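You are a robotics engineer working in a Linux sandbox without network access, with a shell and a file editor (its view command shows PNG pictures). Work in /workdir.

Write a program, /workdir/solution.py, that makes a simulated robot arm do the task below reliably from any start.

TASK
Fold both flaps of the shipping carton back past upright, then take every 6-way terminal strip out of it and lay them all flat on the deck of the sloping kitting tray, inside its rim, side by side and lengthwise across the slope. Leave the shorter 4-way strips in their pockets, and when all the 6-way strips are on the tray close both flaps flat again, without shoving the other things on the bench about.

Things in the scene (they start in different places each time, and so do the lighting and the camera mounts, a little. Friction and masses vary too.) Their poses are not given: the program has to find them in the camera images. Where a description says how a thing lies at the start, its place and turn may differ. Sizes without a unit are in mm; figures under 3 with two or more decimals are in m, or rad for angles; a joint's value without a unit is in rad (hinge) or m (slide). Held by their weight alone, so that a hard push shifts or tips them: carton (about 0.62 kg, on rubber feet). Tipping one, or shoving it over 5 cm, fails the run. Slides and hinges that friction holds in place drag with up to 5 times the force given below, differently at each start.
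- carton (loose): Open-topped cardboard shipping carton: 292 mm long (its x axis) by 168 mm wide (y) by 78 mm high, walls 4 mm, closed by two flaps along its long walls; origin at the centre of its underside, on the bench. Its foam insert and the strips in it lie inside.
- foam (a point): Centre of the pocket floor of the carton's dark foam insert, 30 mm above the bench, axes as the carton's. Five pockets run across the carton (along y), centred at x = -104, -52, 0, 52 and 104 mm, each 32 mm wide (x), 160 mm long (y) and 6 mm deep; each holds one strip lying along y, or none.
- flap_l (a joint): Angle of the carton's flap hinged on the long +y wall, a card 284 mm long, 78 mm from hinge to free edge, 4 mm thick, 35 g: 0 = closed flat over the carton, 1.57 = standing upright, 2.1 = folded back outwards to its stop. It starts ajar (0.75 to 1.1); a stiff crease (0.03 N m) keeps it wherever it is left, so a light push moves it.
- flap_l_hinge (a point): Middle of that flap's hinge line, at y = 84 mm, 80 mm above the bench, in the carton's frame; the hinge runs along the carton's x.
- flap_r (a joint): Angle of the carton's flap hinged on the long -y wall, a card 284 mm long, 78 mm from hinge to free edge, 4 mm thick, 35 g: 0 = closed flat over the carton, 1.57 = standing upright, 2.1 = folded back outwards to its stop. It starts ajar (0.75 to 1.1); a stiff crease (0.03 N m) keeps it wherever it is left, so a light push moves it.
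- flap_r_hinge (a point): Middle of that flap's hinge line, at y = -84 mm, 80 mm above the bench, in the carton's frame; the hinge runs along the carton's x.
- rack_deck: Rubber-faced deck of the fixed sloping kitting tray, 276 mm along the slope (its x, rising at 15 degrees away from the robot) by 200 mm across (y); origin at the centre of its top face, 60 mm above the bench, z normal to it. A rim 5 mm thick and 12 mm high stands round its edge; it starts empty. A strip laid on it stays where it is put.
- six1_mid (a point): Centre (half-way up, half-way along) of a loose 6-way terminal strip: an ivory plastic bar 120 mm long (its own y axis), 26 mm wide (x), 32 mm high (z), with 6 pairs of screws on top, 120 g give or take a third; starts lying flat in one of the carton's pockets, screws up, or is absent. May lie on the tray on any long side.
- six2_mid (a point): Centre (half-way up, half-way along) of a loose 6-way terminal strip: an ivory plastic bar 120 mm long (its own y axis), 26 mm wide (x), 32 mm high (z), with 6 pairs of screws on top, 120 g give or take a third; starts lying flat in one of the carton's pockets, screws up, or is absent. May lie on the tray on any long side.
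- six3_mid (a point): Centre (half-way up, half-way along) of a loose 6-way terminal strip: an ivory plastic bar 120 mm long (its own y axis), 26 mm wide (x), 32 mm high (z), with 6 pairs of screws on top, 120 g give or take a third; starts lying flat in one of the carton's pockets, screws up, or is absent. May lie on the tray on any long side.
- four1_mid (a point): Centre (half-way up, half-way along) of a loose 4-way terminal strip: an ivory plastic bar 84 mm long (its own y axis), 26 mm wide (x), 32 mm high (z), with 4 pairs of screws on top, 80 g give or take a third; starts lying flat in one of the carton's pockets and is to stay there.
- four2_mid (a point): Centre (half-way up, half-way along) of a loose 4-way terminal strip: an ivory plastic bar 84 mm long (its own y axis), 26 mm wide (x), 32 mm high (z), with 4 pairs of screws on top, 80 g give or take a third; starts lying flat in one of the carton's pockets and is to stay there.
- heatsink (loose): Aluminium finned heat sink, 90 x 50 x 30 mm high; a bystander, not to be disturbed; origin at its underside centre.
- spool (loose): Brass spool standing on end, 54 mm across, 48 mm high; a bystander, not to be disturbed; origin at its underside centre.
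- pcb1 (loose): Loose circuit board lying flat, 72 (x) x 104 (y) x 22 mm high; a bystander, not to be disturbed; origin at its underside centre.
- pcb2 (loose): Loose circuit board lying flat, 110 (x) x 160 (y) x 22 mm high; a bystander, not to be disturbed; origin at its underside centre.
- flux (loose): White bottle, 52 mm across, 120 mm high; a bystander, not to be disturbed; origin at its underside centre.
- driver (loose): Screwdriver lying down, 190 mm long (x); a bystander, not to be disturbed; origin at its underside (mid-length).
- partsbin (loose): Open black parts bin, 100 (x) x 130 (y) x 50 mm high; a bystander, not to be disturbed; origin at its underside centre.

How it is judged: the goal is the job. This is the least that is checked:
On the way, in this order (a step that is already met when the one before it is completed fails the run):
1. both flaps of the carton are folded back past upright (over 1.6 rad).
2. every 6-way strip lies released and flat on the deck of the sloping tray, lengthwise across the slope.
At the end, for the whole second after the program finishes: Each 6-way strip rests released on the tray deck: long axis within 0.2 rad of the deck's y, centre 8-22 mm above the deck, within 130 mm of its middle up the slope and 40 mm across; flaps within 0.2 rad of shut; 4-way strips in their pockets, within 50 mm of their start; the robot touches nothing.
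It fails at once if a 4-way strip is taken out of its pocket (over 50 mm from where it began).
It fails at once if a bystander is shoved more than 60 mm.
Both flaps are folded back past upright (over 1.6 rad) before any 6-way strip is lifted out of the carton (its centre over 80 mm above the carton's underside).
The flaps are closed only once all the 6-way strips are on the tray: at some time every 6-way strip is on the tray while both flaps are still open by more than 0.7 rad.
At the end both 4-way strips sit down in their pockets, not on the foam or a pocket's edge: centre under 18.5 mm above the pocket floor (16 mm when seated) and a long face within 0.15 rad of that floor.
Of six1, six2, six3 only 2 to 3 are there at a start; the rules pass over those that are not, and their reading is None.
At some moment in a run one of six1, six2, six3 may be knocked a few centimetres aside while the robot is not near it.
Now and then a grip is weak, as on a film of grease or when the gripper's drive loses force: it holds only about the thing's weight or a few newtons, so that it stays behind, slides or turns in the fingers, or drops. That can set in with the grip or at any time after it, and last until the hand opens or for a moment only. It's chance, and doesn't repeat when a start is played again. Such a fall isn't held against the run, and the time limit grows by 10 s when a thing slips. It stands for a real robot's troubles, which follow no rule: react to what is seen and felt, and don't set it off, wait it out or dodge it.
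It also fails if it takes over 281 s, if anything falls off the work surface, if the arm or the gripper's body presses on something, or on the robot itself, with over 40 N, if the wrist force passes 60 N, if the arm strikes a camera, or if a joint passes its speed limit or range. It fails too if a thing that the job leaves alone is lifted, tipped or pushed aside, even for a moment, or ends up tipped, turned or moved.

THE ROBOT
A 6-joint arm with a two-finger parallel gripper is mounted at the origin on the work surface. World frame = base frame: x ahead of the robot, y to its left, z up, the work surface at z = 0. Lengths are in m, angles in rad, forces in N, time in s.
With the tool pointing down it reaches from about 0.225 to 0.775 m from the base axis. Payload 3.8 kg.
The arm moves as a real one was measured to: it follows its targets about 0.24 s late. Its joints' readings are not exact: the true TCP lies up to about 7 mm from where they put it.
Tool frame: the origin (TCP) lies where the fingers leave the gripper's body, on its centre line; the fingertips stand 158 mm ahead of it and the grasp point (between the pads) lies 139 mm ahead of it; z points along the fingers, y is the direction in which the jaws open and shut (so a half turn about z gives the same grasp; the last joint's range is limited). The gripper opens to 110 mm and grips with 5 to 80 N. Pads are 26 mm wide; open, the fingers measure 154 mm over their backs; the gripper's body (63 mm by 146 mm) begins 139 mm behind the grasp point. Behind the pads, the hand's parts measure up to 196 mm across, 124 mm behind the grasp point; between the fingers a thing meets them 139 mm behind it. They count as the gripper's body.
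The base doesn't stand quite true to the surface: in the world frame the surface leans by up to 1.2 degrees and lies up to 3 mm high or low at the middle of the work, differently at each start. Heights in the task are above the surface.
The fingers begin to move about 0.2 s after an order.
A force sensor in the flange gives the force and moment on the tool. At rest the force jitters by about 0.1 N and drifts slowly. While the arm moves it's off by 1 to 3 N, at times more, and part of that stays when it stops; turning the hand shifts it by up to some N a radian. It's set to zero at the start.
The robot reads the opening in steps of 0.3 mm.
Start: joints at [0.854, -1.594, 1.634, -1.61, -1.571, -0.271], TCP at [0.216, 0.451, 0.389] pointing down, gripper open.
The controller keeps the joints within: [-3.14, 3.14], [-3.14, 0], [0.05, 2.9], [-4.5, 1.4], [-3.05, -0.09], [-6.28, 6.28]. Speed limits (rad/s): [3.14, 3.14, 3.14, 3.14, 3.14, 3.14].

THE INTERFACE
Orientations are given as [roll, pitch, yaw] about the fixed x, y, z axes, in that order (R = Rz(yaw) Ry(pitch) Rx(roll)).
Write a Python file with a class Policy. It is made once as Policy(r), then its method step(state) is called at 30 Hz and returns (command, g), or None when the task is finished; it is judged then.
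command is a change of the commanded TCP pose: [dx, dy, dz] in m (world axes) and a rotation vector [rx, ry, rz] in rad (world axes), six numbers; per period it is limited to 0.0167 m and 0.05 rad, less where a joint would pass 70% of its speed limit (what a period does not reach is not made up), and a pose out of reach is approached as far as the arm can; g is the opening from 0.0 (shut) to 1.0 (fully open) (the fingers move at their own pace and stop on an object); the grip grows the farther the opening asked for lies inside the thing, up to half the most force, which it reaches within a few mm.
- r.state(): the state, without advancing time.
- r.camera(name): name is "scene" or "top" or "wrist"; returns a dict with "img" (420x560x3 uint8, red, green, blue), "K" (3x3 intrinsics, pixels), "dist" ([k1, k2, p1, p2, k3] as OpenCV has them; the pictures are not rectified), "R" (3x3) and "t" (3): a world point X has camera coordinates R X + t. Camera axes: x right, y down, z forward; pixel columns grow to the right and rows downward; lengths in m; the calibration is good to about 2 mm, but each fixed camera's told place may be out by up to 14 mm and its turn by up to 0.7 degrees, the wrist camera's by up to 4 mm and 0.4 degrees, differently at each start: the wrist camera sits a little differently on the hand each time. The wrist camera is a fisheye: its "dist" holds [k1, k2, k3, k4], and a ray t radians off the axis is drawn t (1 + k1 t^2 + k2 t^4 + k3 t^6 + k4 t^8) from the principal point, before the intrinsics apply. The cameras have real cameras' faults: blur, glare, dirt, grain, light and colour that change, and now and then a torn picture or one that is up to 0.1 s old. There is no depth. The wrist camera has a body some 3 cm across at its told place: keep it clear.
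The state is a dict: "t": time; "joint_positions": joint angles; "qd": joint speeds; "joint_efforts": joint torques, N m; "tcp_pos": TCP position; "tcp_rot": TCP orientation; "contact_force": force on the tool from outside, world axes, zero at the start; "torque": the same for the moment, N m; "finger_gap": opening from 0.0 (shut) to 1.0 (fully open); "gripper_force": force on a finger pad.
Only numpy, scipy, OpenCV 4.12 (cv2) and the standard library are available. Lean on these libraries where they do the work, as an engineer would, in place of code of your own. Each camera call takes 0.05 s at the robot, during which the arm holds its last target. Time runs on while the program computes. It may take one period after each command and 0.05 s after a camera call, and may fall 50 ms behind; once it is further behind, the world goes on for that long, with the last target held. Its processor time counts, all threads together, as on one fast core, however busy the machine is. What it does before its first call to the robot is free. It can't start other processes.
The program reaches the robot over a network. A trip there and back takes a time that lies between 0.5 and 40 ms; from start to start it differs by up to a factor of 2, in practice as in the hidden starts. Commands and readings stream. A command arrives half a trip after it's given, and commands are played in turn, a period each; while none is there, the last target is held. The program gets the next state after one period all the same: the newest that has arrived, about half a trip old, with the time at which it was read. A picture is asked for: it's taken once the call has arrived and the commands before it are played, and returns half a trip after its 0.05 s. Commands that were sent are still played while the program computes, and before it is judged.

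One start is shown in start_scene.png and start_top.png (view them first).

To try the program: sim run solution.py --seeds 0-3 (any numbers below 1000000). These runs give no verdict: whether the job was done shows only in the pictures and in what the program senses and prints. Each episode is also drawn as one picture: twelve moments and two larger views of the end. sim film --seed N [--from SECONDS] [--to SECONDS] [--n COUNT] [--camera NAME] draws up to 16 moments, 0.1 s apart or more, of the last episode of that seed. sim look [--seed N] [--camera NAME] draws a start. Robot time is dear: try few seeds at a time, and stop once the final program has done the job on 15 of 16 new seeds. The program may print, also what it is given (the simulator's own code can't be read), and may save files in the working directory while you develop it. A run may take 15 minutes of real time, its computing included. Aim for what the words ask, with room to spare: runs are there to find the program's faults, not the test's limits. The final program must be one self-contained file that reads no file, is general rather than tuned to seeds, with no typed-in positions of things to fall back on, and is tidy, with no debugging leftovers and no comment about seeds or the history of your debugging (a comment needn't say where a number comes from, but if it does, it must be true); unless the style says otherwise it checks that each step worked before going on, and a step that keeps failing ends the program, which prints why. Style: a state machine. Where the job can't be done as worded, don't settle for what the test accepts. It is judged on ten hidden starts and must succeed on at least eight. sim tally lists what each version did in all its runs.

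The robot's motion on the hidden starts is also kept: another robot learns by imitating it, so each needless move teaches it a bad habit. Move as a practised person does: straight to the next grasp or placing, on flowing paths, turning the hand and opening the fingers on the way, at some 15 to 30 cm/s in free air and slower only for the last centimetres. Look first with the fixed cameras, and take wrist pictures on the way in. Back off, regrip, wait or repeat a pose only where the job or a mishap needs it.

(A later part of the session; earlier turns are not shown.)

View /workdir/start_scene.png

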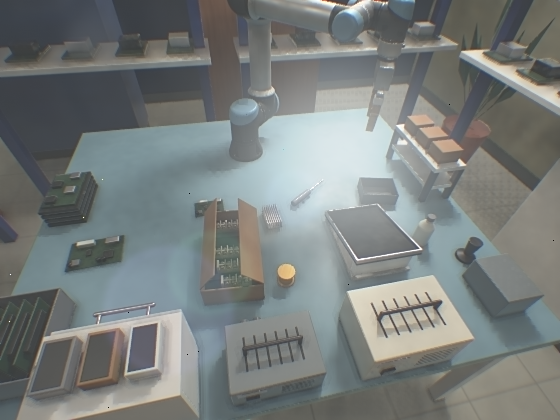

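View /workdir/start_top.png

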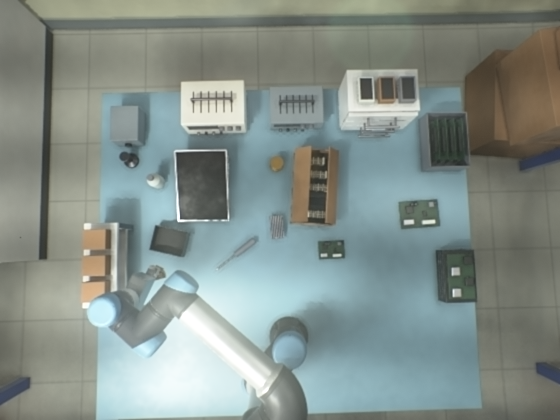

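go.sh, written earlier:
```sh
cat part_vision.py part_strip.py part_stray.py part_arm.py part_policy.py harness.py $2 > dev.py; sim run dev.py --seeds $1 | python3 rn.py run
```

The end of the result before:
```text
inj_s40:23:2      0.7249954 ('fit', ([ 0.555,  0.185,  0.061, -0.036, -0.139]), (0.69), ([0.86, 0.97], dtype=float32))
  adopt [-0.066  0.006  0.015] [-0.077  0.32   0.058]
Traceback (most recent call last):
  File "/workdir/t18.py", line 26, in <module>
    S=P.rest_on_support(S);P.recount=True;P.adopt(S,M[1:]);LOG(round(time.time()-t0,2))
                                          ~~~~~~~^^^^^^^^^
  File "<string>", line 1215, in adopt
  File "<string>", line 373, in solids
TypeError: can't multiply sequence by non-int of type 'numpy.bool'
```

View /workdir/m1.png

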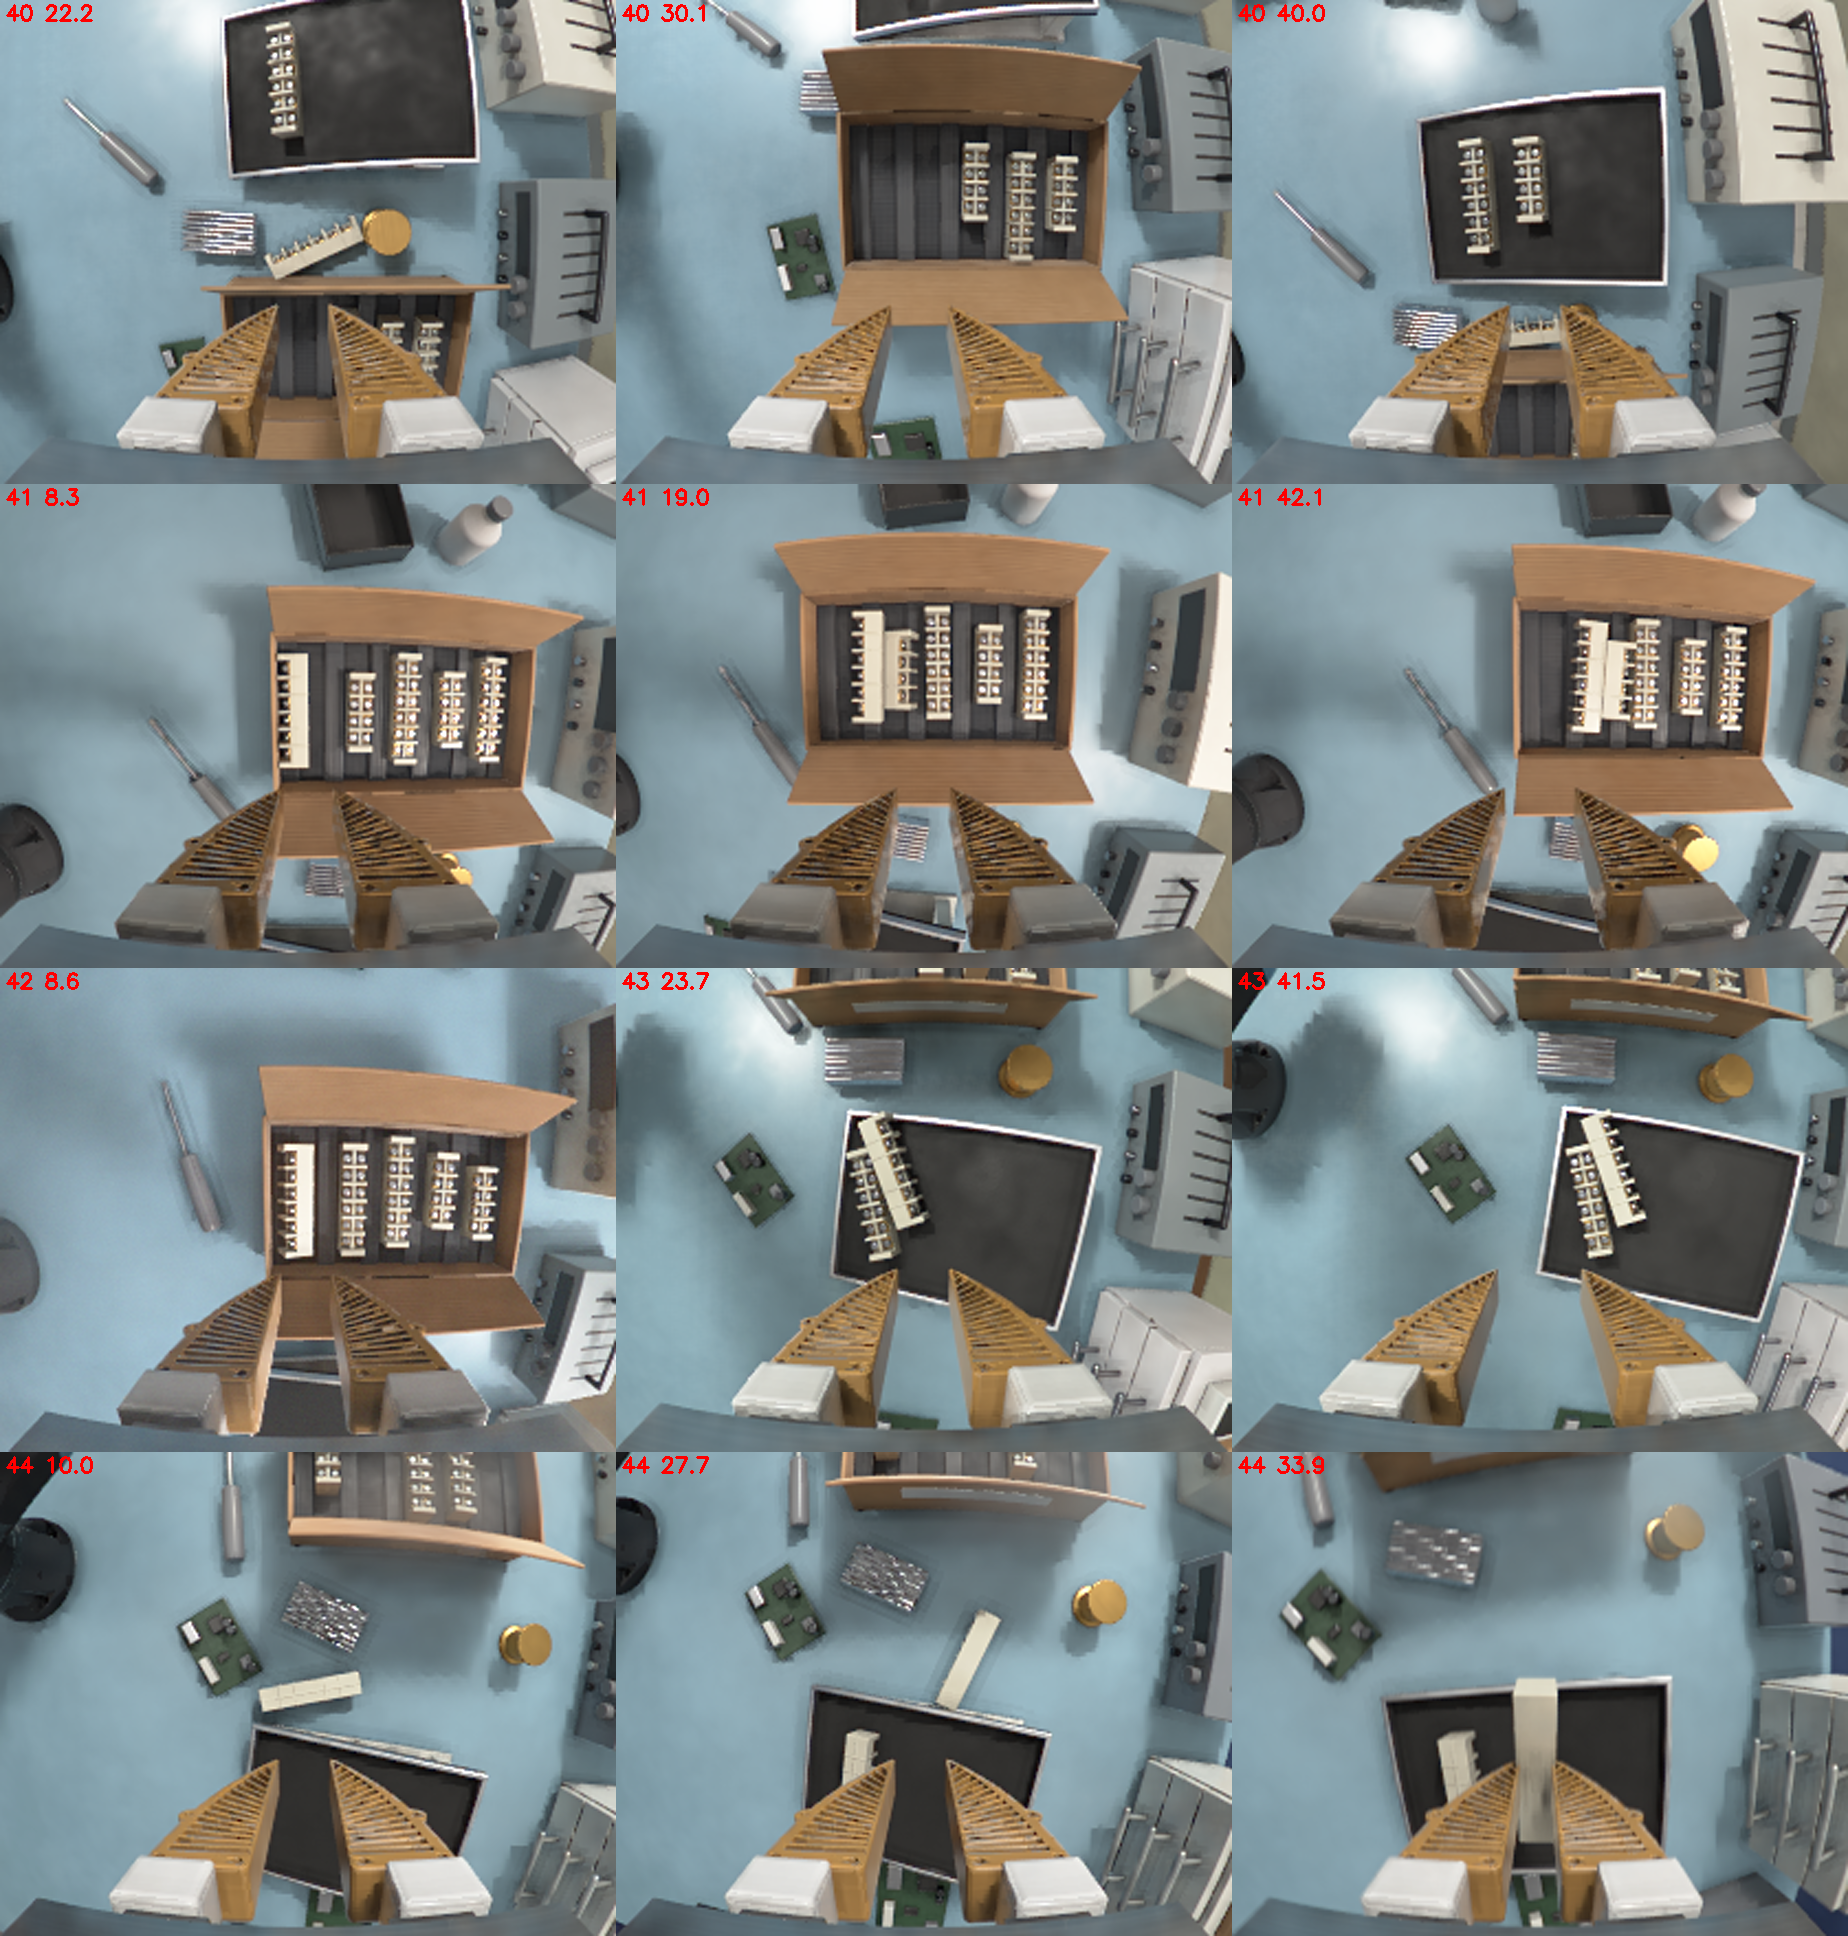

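```bash
cd /workdir && wc -l part_*.py && cat part_vision.py
```

```bash
cd /workdir && cat part_strip.py part_stray.py part_arm.py
```

```bash
cd /workdir && cat part_policy.py
```

```bash
cd /workdir && cat go.sh harness.py inject.py brief.py forces.py t18.py ed.py; sim tally | tail -30
```

```text
  110 part_arm.py
  471 part_policy.py
  142 part_stray.py
   97 part_strip.py
   64 part_test.py
   54 part_test2.py
  446 part_vision.py
 1384 total
"""Unpack the 6-way terminal strips from a carton onto a sloping tray, and close the carton.

The fixed cameras find carton and tray roughly. Models of both are then fitted to wrist pictures,
so that every contact is aimed relative to the hand. The job is a state machine (see Policy).
Lengths are in m, angles in rad, forces in N.
"""
from collections import Counter, namedtuple
from enum import Enum, auto

import cv2
import numpy as np
from scipy.optimize import differential_evolution
from scipy.spatial.transform import Rotation, Slerp

cv2.setNumThreads(1)

# The robot.
PERIOD = 1 / 30
FINGER_LENGTH = 0.158
PAD_HALF_WIDTH = 0.013
STROKE = 0.110
REACH = 0.24, 0.79

# The things.
HINGE_Y, HINGE_Z, FLAP_WIDTH = 0.084, 0.080, 0.078
SIDES = (1, -1)
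POCKETS = np.array([-0.104, -0.052, 0.0, 0.052, 0.104])
POCKET_FLOOR, FOAM_TOP, WALL_TOP = 0.030, 0.036, 0.078
DECK_HEIGHT, DECK_SLOPE, RIM_TOP = 0.060, np.radians(15), 0.012
CARTON_HALF, DECK_HALF = np.array([0.146, 0.084]), np.array([0.138, 0.100])
SIX, FOUR = 0.120, 0.084
STRIP_WIDTH, STRIP_HEIGHT = 0.026, 0.032

UP = np.array([0.0, 0.0, 1.0])


# ---------------------------------------------------------------- geometry

def turn(x=0.0, y=0.0, z=0.0):
    """Rotation matrix of a rotation vector."""
    return cv2.Rodrigues(np.array([x, y, z], float))[0]


def unit(v):
    return v / (np.linalg.norm(v, axis=-1, keepdims=True) + 1e-12)


class Frame:
    """A rigid pose. Calling it takes points from its own coordinates to its parent's."""

    def __init__(self, p=(0, 0, 0), R=np.eye(3)):
        self.p, self.R = np.array(p, float), R

    def __call__(self, points):
        return np.asarray(points, float) @ self.R.T + self.p

    def local(self, points):
        return (np.asarray(points, float) - self.p) @ self.R

    def __matmul__(self, child):
        return Frame(self(child.p), self.R @ child.R)

    def inverse(self):
        return Frame(-self.p @ self.R, self.R.T)


def yaw_of(frame):
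    return np.arctan2(frame.R[1, 0], frame.R[0, 0])


CORNERS = np.array([[x, y, z] for x in (-1, 1) for y in (-1, 1) for z in (-1, 1)], float)


def ray_hits(eye, rays, frame, centre, half):
    """Where each ray enters a box, in multiples of the ray (inf for a miss)."""
    start, inverse = frame.local(eye) - centre, 1 / (rays @ frame.R + 1e-12)
    a, b = (-half - start) * inverse, (half - start) * inverse
    enter, leave = np.minimum(a, b).max(-1), np.maximum(a, b).min(-1)
    return np.where((enter < leave) & (enter > 0), enter, np.inf)


def box_distance(points, frame, half):
    """Distance from points to a box, negative inside it."""
    excess = abs(frame.local(points)) - half
    return np.linalg.norm(excess.clip(0), axis=-1) + excess.max(-1).clip(None, 0)


def thick_walls(frame, half, top):
    """Four boxes, as frames and half sizes, that fill the space round a rectangle up to a height."""
    return [(frame @ Frame(np.append(side * (half + 0.04) * axis, top - 0.05)), np.append(half * (1 - axis) + 0.04, 0.05))
            for axis in np.eye(2) for side in SIDES]


# ---------------------------------------------------------------- pictures

class View:
    """One picture with its calibration, and a mask of the pixels that the hand does not hide."""

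    def __init__(self, shot, fisheye):
        self.image = shot["img"].astype(np.float32)
        self.K, self.dist, self.fisheye = shot["K"], np.asarray(shot["dist"], float), fisheye
        self.camera = Frame(shot["t"], shot["R"]).inverse()
        self.clear = np.ones(self.image.shape[:2], np.float32)

    def project(self, points):
        c = self.camera.local(points)
        radius, k = np.hypot(c[..., 0], c[..., 1]) + 1e-9, self.dist
        if self.fisheye:
            a = np.arctan2(radius, c[..., 2])
            terms = k[3], k[2], k[1], k[0], 1
        else:
            a = radius / c[..., 2]
            terms = k[4], k[1], k[0], 1
        scale = a * np.polyval(terms, a * a) / radius
        return c[..., :2] * scale[..., None] * self.K.diagonal()[:2] + self.K[:2, 2]

    def hide(self, points):
        """Mask the convex hull of some world points."""
        hull = cv2.convexHull(np.round(self.project(points)).astype(np.int32))
        cv2.fillConvexPoly(self.clear, hull, 0)

    def hide_hand(self, tool, gap):
        for side in SIDES:
            outline = [(-0.003, 0.163), (0.005, 0.163), (0.029, 0.085), (0.040, 0.040), (-0.003, 0.030)]
            self.hide(tool([(x, side * (gap / 2 + y), z) for y, z in outline for x in (-0.015, 0.015)]))
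            self.hide(tool(CORNERS * (0.020, 0.024, 0.022) + (0, side * (gap / 2 + 0.026), 0.022)))
        self.hide(tool([(x, y, z) for x in (-0.035, 0.035) for y in np.linspace(-0.08, 0.08, 5)
                        for z in (-0.06, 0.004)]))

    def smooth(self):
        return cv2.GaussianBlur(self.image, (0, 0), 0.9)

    def warmth(self):
        """Red minus blue: high on cardboard, near zero on foam and deck, low on the bench."""
        return cv2.GaussianBlur(self.image[..., 0] - self.image[..., 2], (0, 0), 0.8)

    def grey(self):
        return cv2.cvtColor(self.image, cv2.COLOR_RGB2GRAY)


def sample(image, pixels):
    """Interpolate an image at a two-dimensional array of pixel positions."""
    return cv2.remap(image, pixels.astype(np.float32), None, cv2.INTER_LINEAR)


def ramp(values, zero, one):
    return np.clip((values - zero) / (one - zero), 0, 1)


def grid(xs, ys, z):
    x, y = np.meshgrid(xs, ys, indexing="ij")
    return np.stack([x, y, np.full_like(x, z)], -1)


def patch(x, y, half_x, half_y, step):
    """A rectangle with edges one step soft."""
    return (np.clip((half_x - abs(x)) / step + 0.5, 0, 1)
            * np.clip((half_y - abs(y)) / step + 0.5, 0, 1)).astype(np.float32)


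def correlate(feature, step, radius, pattern, angles):
    """Response of a plan view to pattern(x, y) at every place, for each angle of the pattern."""
    span = np.arange(-round(radius / step), round(radius / step) + 1) * step
    x, y = np.meshgrid(span, span, indexing="ij")
    return np.array([cv2.filter2D(feature, -1, pattern(x * np.cos(a) + y * np.sin(a), y * np.cos(a) - x * np.sin(a)),
                                  borderType=cv2.BORDER_CONSTANT) for a in angles])


# ---------------------------------------------------------------- carton and tray

GOOD_FIT, SURE_FIT = 0.5, 0.75     # shares of a model's marks that a picture has to show


def facing(normals, fewest):
    """Masks of the marks that face left, right, up and down in the picture, where there are enough."""
    side = np.round(np.arctan2(normals[:, 1], normals[:, 0]) / (np.pi / 2)) % 4
    return [side == i for i in range(4) if np.sum(side == i) >= fewest]


class Model:
    """A thing standing on the bench, with parameters q = x, y, z, roll, pitch, yaw and its joints.

    A subclass gives the frames of its rigid parts, the marks (points on lines, with the
    direction across each line) that a view should show, and how a mark answers in a picture.
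    """

    FAINTEST = 0.15     # the weakest answer that counts, as a share of a strong one

    def __init__(self, q):
        self.q = np.array(q, float)

    @staticmethod
    def base(q):
        return Frame(q[:3], turn(q[3], q[4]) @ turn(z=q[5]))

    @property
    def frame(self):
        return self.parts(self.q)[0]

    def prior(self, view):
        """Expected value and spread of each parameter: the thing stands level on the bench.

        Only the wrist camera is near enough to tell height from apparent size.
        """
        expected, spread = self.q.copy(), np.full(len(self.q), 0.5)
        expected[2:5], spread[2:5] = 0, (0.010 if view.fisheye else 0.001, 0.008, 0.008)
        return expected, spread

    @staticmethod
    def answer(feature, pixels, normals):
        return sample(feature, pixels + normals) - sample(feature, pixels - normals)

    def place(self, q, part, points):
        world = np.empty_like(points)
        for i, frame in enumerate(self.parts(q)):
            world[part == i] = frame(points[part == i])
        return world

    def visible_marks(self, view):
        part, points, along, across = self.marks(view)
        pixels, ahead, aside = (view.project(self.place(self.q, part, p))
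                                for p in (points, points + 0.001 * along, points + 0.001 * across))
        normals = unit(ahead - pixels)[:, ::-1] * (1, -1)
        normals *= np.sign(np.sum(normals * (aside - pixels), 1))[:, None]
        keep = sample(view.clear, pixels[None])[0] > 0.99
        return part[keep], points[keep], pixels[keep], normals[keep]

    def align(self, view, feature, radius):
        """Shift the model, mostly along the bench, to where its marks answer best."""
        part, points, _, normals = (a[::3] for a in self.visible_marks(view))
        span = np.arange(-radius, radius + 1e-6, 0.005)
        lifts = (-0.012, 0, 0.012) if view.fisheye else (0,)
        shifts = np.array([grid(span, span, z) for z in lifts]).reshape(-1, 1, 3)
        moved = view.project(self.place(self.q, part, points) + shifts)
        answer = self.answer(cv2.GaussianBlur(feature, (0, 0), 1.0), moved, 2 * normals)
        merit = np.tanh(answer / max(np.median(answer.max(0)), 1))
        self.q[:3] += shifts[sum(merit[:, group].mean(1) for group in facing(normals, 4)).argmax(), 0]

    def fit(self, view, search=0.0, reaches=(7, 3, 2)):
        """Fit the parameters to a view. Returns the share of marks found on the worst part or side."""
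        feature = self.feature(view)
        if search:
            self.align(view, feature, search)
        expected, spread = self.prior(view)
        for reach in reaches:
            part, points, pixels, normals = self.visible_marks(view)
            if len(points) < 40:
                return 0.0
            offsets = np.arange(-reach, reach + 0.1, 0.25)
            answer = self.answer(feature, pixels[:, None] + offsets[:, None] * normals[:, None], normals[:, None])
            best = (answer * np.exp(-0.5 * (offsets / (1.5 * reach)) ** 2)).argmax(1)
            strength = answer[np.arange(len(best)), best]
            seen = (strength > max(self.FAINTEST * np.percentile(strength, 70), 3)) & (abs(offsets[best]) < reach)
            start = self.q.copy()
            slopes = np.stack([np.sum((view.project(self.place(start + 1e-4 * e, part, points)) - pixels) * normals, 1)
                               for e in np.eye(len(start))], 1) / 1e-4
            A = np.vstack([slopes[seen], np.diag(1 / spread)])
            b = np.r_[offsets[best][seen], (expected - start) / spread]
            weight = np.ones(len(b))
            for scale in np.geomspace(reach / 2, 0.6, 6):
                change = np.linalg.lstsq(A * weight[:, None], b * weight, rcond=None)[0]
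                miss = slopes @ change - offsets[best]
                weight[:seen.sum()] = 1 / np.hypot(1, miss[seen] / scale)
            self.q = start + change
        found = seen & (abs(miss) < 1.2)
        parts = [part == i for i in np.flatnonzero(np.bincount(part) >= 20)]
        return min(found[group].mean() for group in parts + facing(normals, 12))

    def refit(self, view):
        """Fit when the thing may not be where it was expected."""
        start = self.q.copy()
        share = self.fit(view)
        if share < SURE_FIT:
            self.q = start
            share = self.fit(view, search=0.045)
        return share


def box_edges(centre, half, spacing=0.008):
    """Points along the twelve edges of a box, and the direction of the edge at each."""
    points, along = [], []
    for axis in np.flatnonzero(half > spacing):
        direction = np.eye(3)[axis]
        steps = np.linspace(-1, 1, int(2 * half[axis] / spacing) + 2)[1:-1, None] * half * direction
        for corner in CORNERS[CORNERS[:, axis] > 0]:
            points.append(centre + corner * half * (1 - direction) + steps)
            along.append(np.tile(direction, (len(steps), 1)))
    return np.vstack(points), np.vstack(along)


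class Carton(Model):
    """Marks are the borders between cardboard and anything else. q[6:] holds the flap angles."""

    # Part, centre and half sizes of each box: walls, flaps and, last, the foam.
    BOXES = [(part, np.array(centre), np.array(half)) for part, centre, half in
             [(0, (0, s * 0.082, 0.039), (0.146, 0.002, 0.039)) for s in SIDES]
             + [(0, (s * 0.144, 0, 0.039), (0.002, 0.084, 0.039)) for s in SIDES]
             + [(1 + i, (0, -s * 0.039, 0), (0.142, 0.039, 0.002)) for i, s in enumerate(SIDES)]
             + [(0, (0, 0, 0.020), (0.142, 0.080, 0.016))]]
    EDGES = [(part, *box_edges(centre, half)) for part, centre, half in BOXES]

    feature = staticmethod(View.warmth)

    def parts(self, q):
        base = self.base(q)
        return [base] + [base @ Frame((0, s * HINGE_Y, HINGE_Z), turn(x=-s * a)) for s, a in zip(SIDES, q[6:])]

    def flap(self, side):
        return self.q[6 + SIDES.index(side)]

    def expect_flap(self, side, angle):
        self.q[6 + SIDES.index(side)] = angle

    def refit(self, view):
        """As for any model, but if that fails try each flap at all its angles first."""
        start, feature = self.q.copy(), self.feature(view)
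        share = super().refit(view)
        if share >= GOOD_FIT:
            return share

        def merit(side, angle):
            self.expect_flap(side, angle)
            part, _, pixels, normals = self.visible_marks(view)
            answers = self.answer(feature, pixels[None], 4 * normals[None])[0][part == 1 + SIDES.index(side)]
            return np.tanh(answers / 20).sum() / (len(answers) + 10)

        self.q = start
        for side in SIDES:
            self.expect_flap(side, max(np.arange(0, 2.11, 0.15), key=lambda angle: merit(side, angle)))
        return super().refit(view)

    def solids(self, point):
        """Boxes for the hand to keep out of when it goes for a point, so that no wall gets between the fingers."""
        if np.any(abs(self.frame.local(point)[:2]) > CARTON_HALF):
            return [(self.frame @ Frame(0.039 * UP), np.append(CARTON_HALF, 0.039))]
        frames = self.parts(self.q)
        return (thick_walls(self.frame, CARTON_HALF - 0.004, WALL_TOP)
                + [(frames[part] @ Frame(centre), half) for part, centre, half in self.BOXES[4:]])

    def cast(self, eye, targets):
        """Depth of the first hit on the way to each target, and whether it is cardboard."""
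        frames = self.parts(self.q)
        depth = np.array([ray_hits(eye, targets - eye, frames[part], centre, half)
                          for part, centre, half in self.BOXES])
        return depth.min(0), depth[:-1].min(0) < depth[-1]

    def marks(self, view):
        eye, frames = view.camera.p, self.parts(self.q)
        part = np.concatenate([np.full(len(p), i) for i, p, _ in self.EDGES])
        points, along = (np.vstack([edge[k] for edge in self.EDGES]) for k in (1, 2))
        across = unit(np.cross(along, points - np.array([f.local(eye) for f in frames])[part]))
        keep = self.cast(eye, self.place(self.q, part, points))[0] > 0.998
        part, points, along, across = part[keep], points[keep], along[keep], across[keep]
        card = [self.cast(eye, self.place(self.q, part, points + d * across))[1] for d in (-0.004, -0.0002, 0.0002, 0.004)]
        keep = (card[0] == card[1]) & (card[1] != card[2]) & (card[2] == card[3])
        across *= np.where(card[2], 1, -1)[:, None]
        return part[keep], points[keep], along[keep], across[keep]


class Tray(Model):
    """Marks are the bright top of the rim. The frame is that of the deck."""

    FAINTEST = 0.25
    feature = staticmethod(View.grey)

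    def parts(self, q):
        return [self.base(q) @ Frame((0, 0, DECK_HEIGHT), turn(y=-DECK_SLOPE))]

    def solids(self, point):
        """Boxes for the hand to keep out of when it goes for a point, so that no rim gets between the fingers."""
        inside = np.all(abs(self.frame.local(point)[:2]) < DECK_HALF)
        body = self.frame @ Frame(((0 if inside else RIM_TOP) - 0.05) * UP), np.append(DECK_HALF, 0.05)
        return [body] + inside * thick_walls(self.frame, DECK_HALF - 0.005, RIM_TOP)

    def marks(self, view):
        run = np.linspace(-0.95, 0.95, 40)[:, None]
        half = np.append(DECK_HALF - 0.0025, 0)
        lines = [(np.eye(3)[axis], s * np.eye(3)[1 - axis]) for axis in (0, 1) for s in SIDES]
        points = np.vstack([(run * along + out) * half + RIM_TOP * UP for along, out in lines])
        along, out = (np.repeat([line[k] for line in lines], len(run), 0) for k in (0, 1))
        return np.zeros(len(points), int), points, along, out

    @staticmethod
    def answer(feature, pixels, normals):
        outside, inside = sample(feature, pixels + 2 * normals), sample(feature, pixels - 2 * normals)
        rim = (sample(feature, pixels + 0.5 * normals) + sample(feature, pixels - 0.5 * normals)) / 2
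        return rim - 0.6 * inside - 0.4 * outside


class Fingers(Model):
    """The orange fingers' outline near their tips. q is how far off they appear, in tool axes."""

    # Far inner edge, tip and back of a finger: x, distance behind the pad's face, z.
    OUTLINE = np.array([(0.012, 0.0005, 0.091), (0.012, 0.0005, 0.158), (-0.013, 0.0005, 0.158), (-0.013, 0.023, 0.106)])
    INSIDE = np.array([0, 0.008, 0.110])

    feature = staticmethod(View.warmth)

    def __init__(self, tool, gap):
        super().__init__(np.zeros(3))
        self.tool, self.gap = tool, gap

    def parts(self, q):
        return [self.tool @ Frame(q)]

    def prior(self, view):
        return np.zeros(3), np.full(3, 0.002)

    def marks(self, view):
        run = np.linspace(0.15, 0.85, 12)[:, None]
        points = np.vstack([a + run * (b - a) for a, b in zip(self.OUTLINE, self.OUTLINE[1:])])
        along = np.repeat(unit(np.diff(self.OUTLINE, axis=0)), len(run), 0)
        one = points + (0, self.gap / 2, 0), along, unit(self.INSIDE - points)
        return (np.zeros(2 * len(points), int), *(np.vstack([a, a * (1, -1, 1)]) for a in one))


def survey(view):
    """Carton and tray from a picture of the whole bench, None for one that is not found."""
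    step, yaws = 0.005, np.arange(-0.6, 0.61, 0.06)
    xs, ys = np.arange(0.20, 0.95, step), np.arange(-0.60, 0.60, step)
    plan = np.log(cv2.GaussianBlur(sample(view.image, view.project(grid(xs, ys, 0.08))), (0, 0), 0.7) + 5)

    def ring(x, y, outer, inner):
        band = patch(x, y, *outer, step) - patch(x, y, *inner, step)
        return band / band.sum()

    def flaps(x, y):
        return ring(x, abs(y) - 0.062, (0.142, 0.022), (-1, -1)) - ring(x, y, (0.175, 0.115), (0.150, 0.090))

    def rim(x, y):
        return ring(x, y, (0.135, 0.102), (0.127, 0.094)) - ring(x, y, (0.122, 0.089), (0.105, 0.072))

    def find(feature, pattern, make, least, elsewhere):
        response = correlate(feature - np.median(feature), step, 0.21, pattern, yaws)
        for _ in range(6):
            for place, radius in elsewhere:
                response[:, np.hypot(xs[:, None] - place[0], ys - place[1]) < radius] = -np.inf
            a, i, j = np.unravel_index(response.argmax(), response.shape)
            model = make([xs[i], ys[j], 0, 0, 0, yaws[a]])
            if model.fit(view, search=0.01) > least:
                return model
            elsewhere = [((xs[i], ys[j]), 0.04)]
        return None

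    carton = find(plan[..., 0] - plan[..., 2], flaps, lambda q: Carton(q + [0.92, 0.92]), 0.3, [])
    return carton, carton and find(plan.mean(2), rim, Tray, GOOD_FIT, [(carton.q, 0.17)])
```

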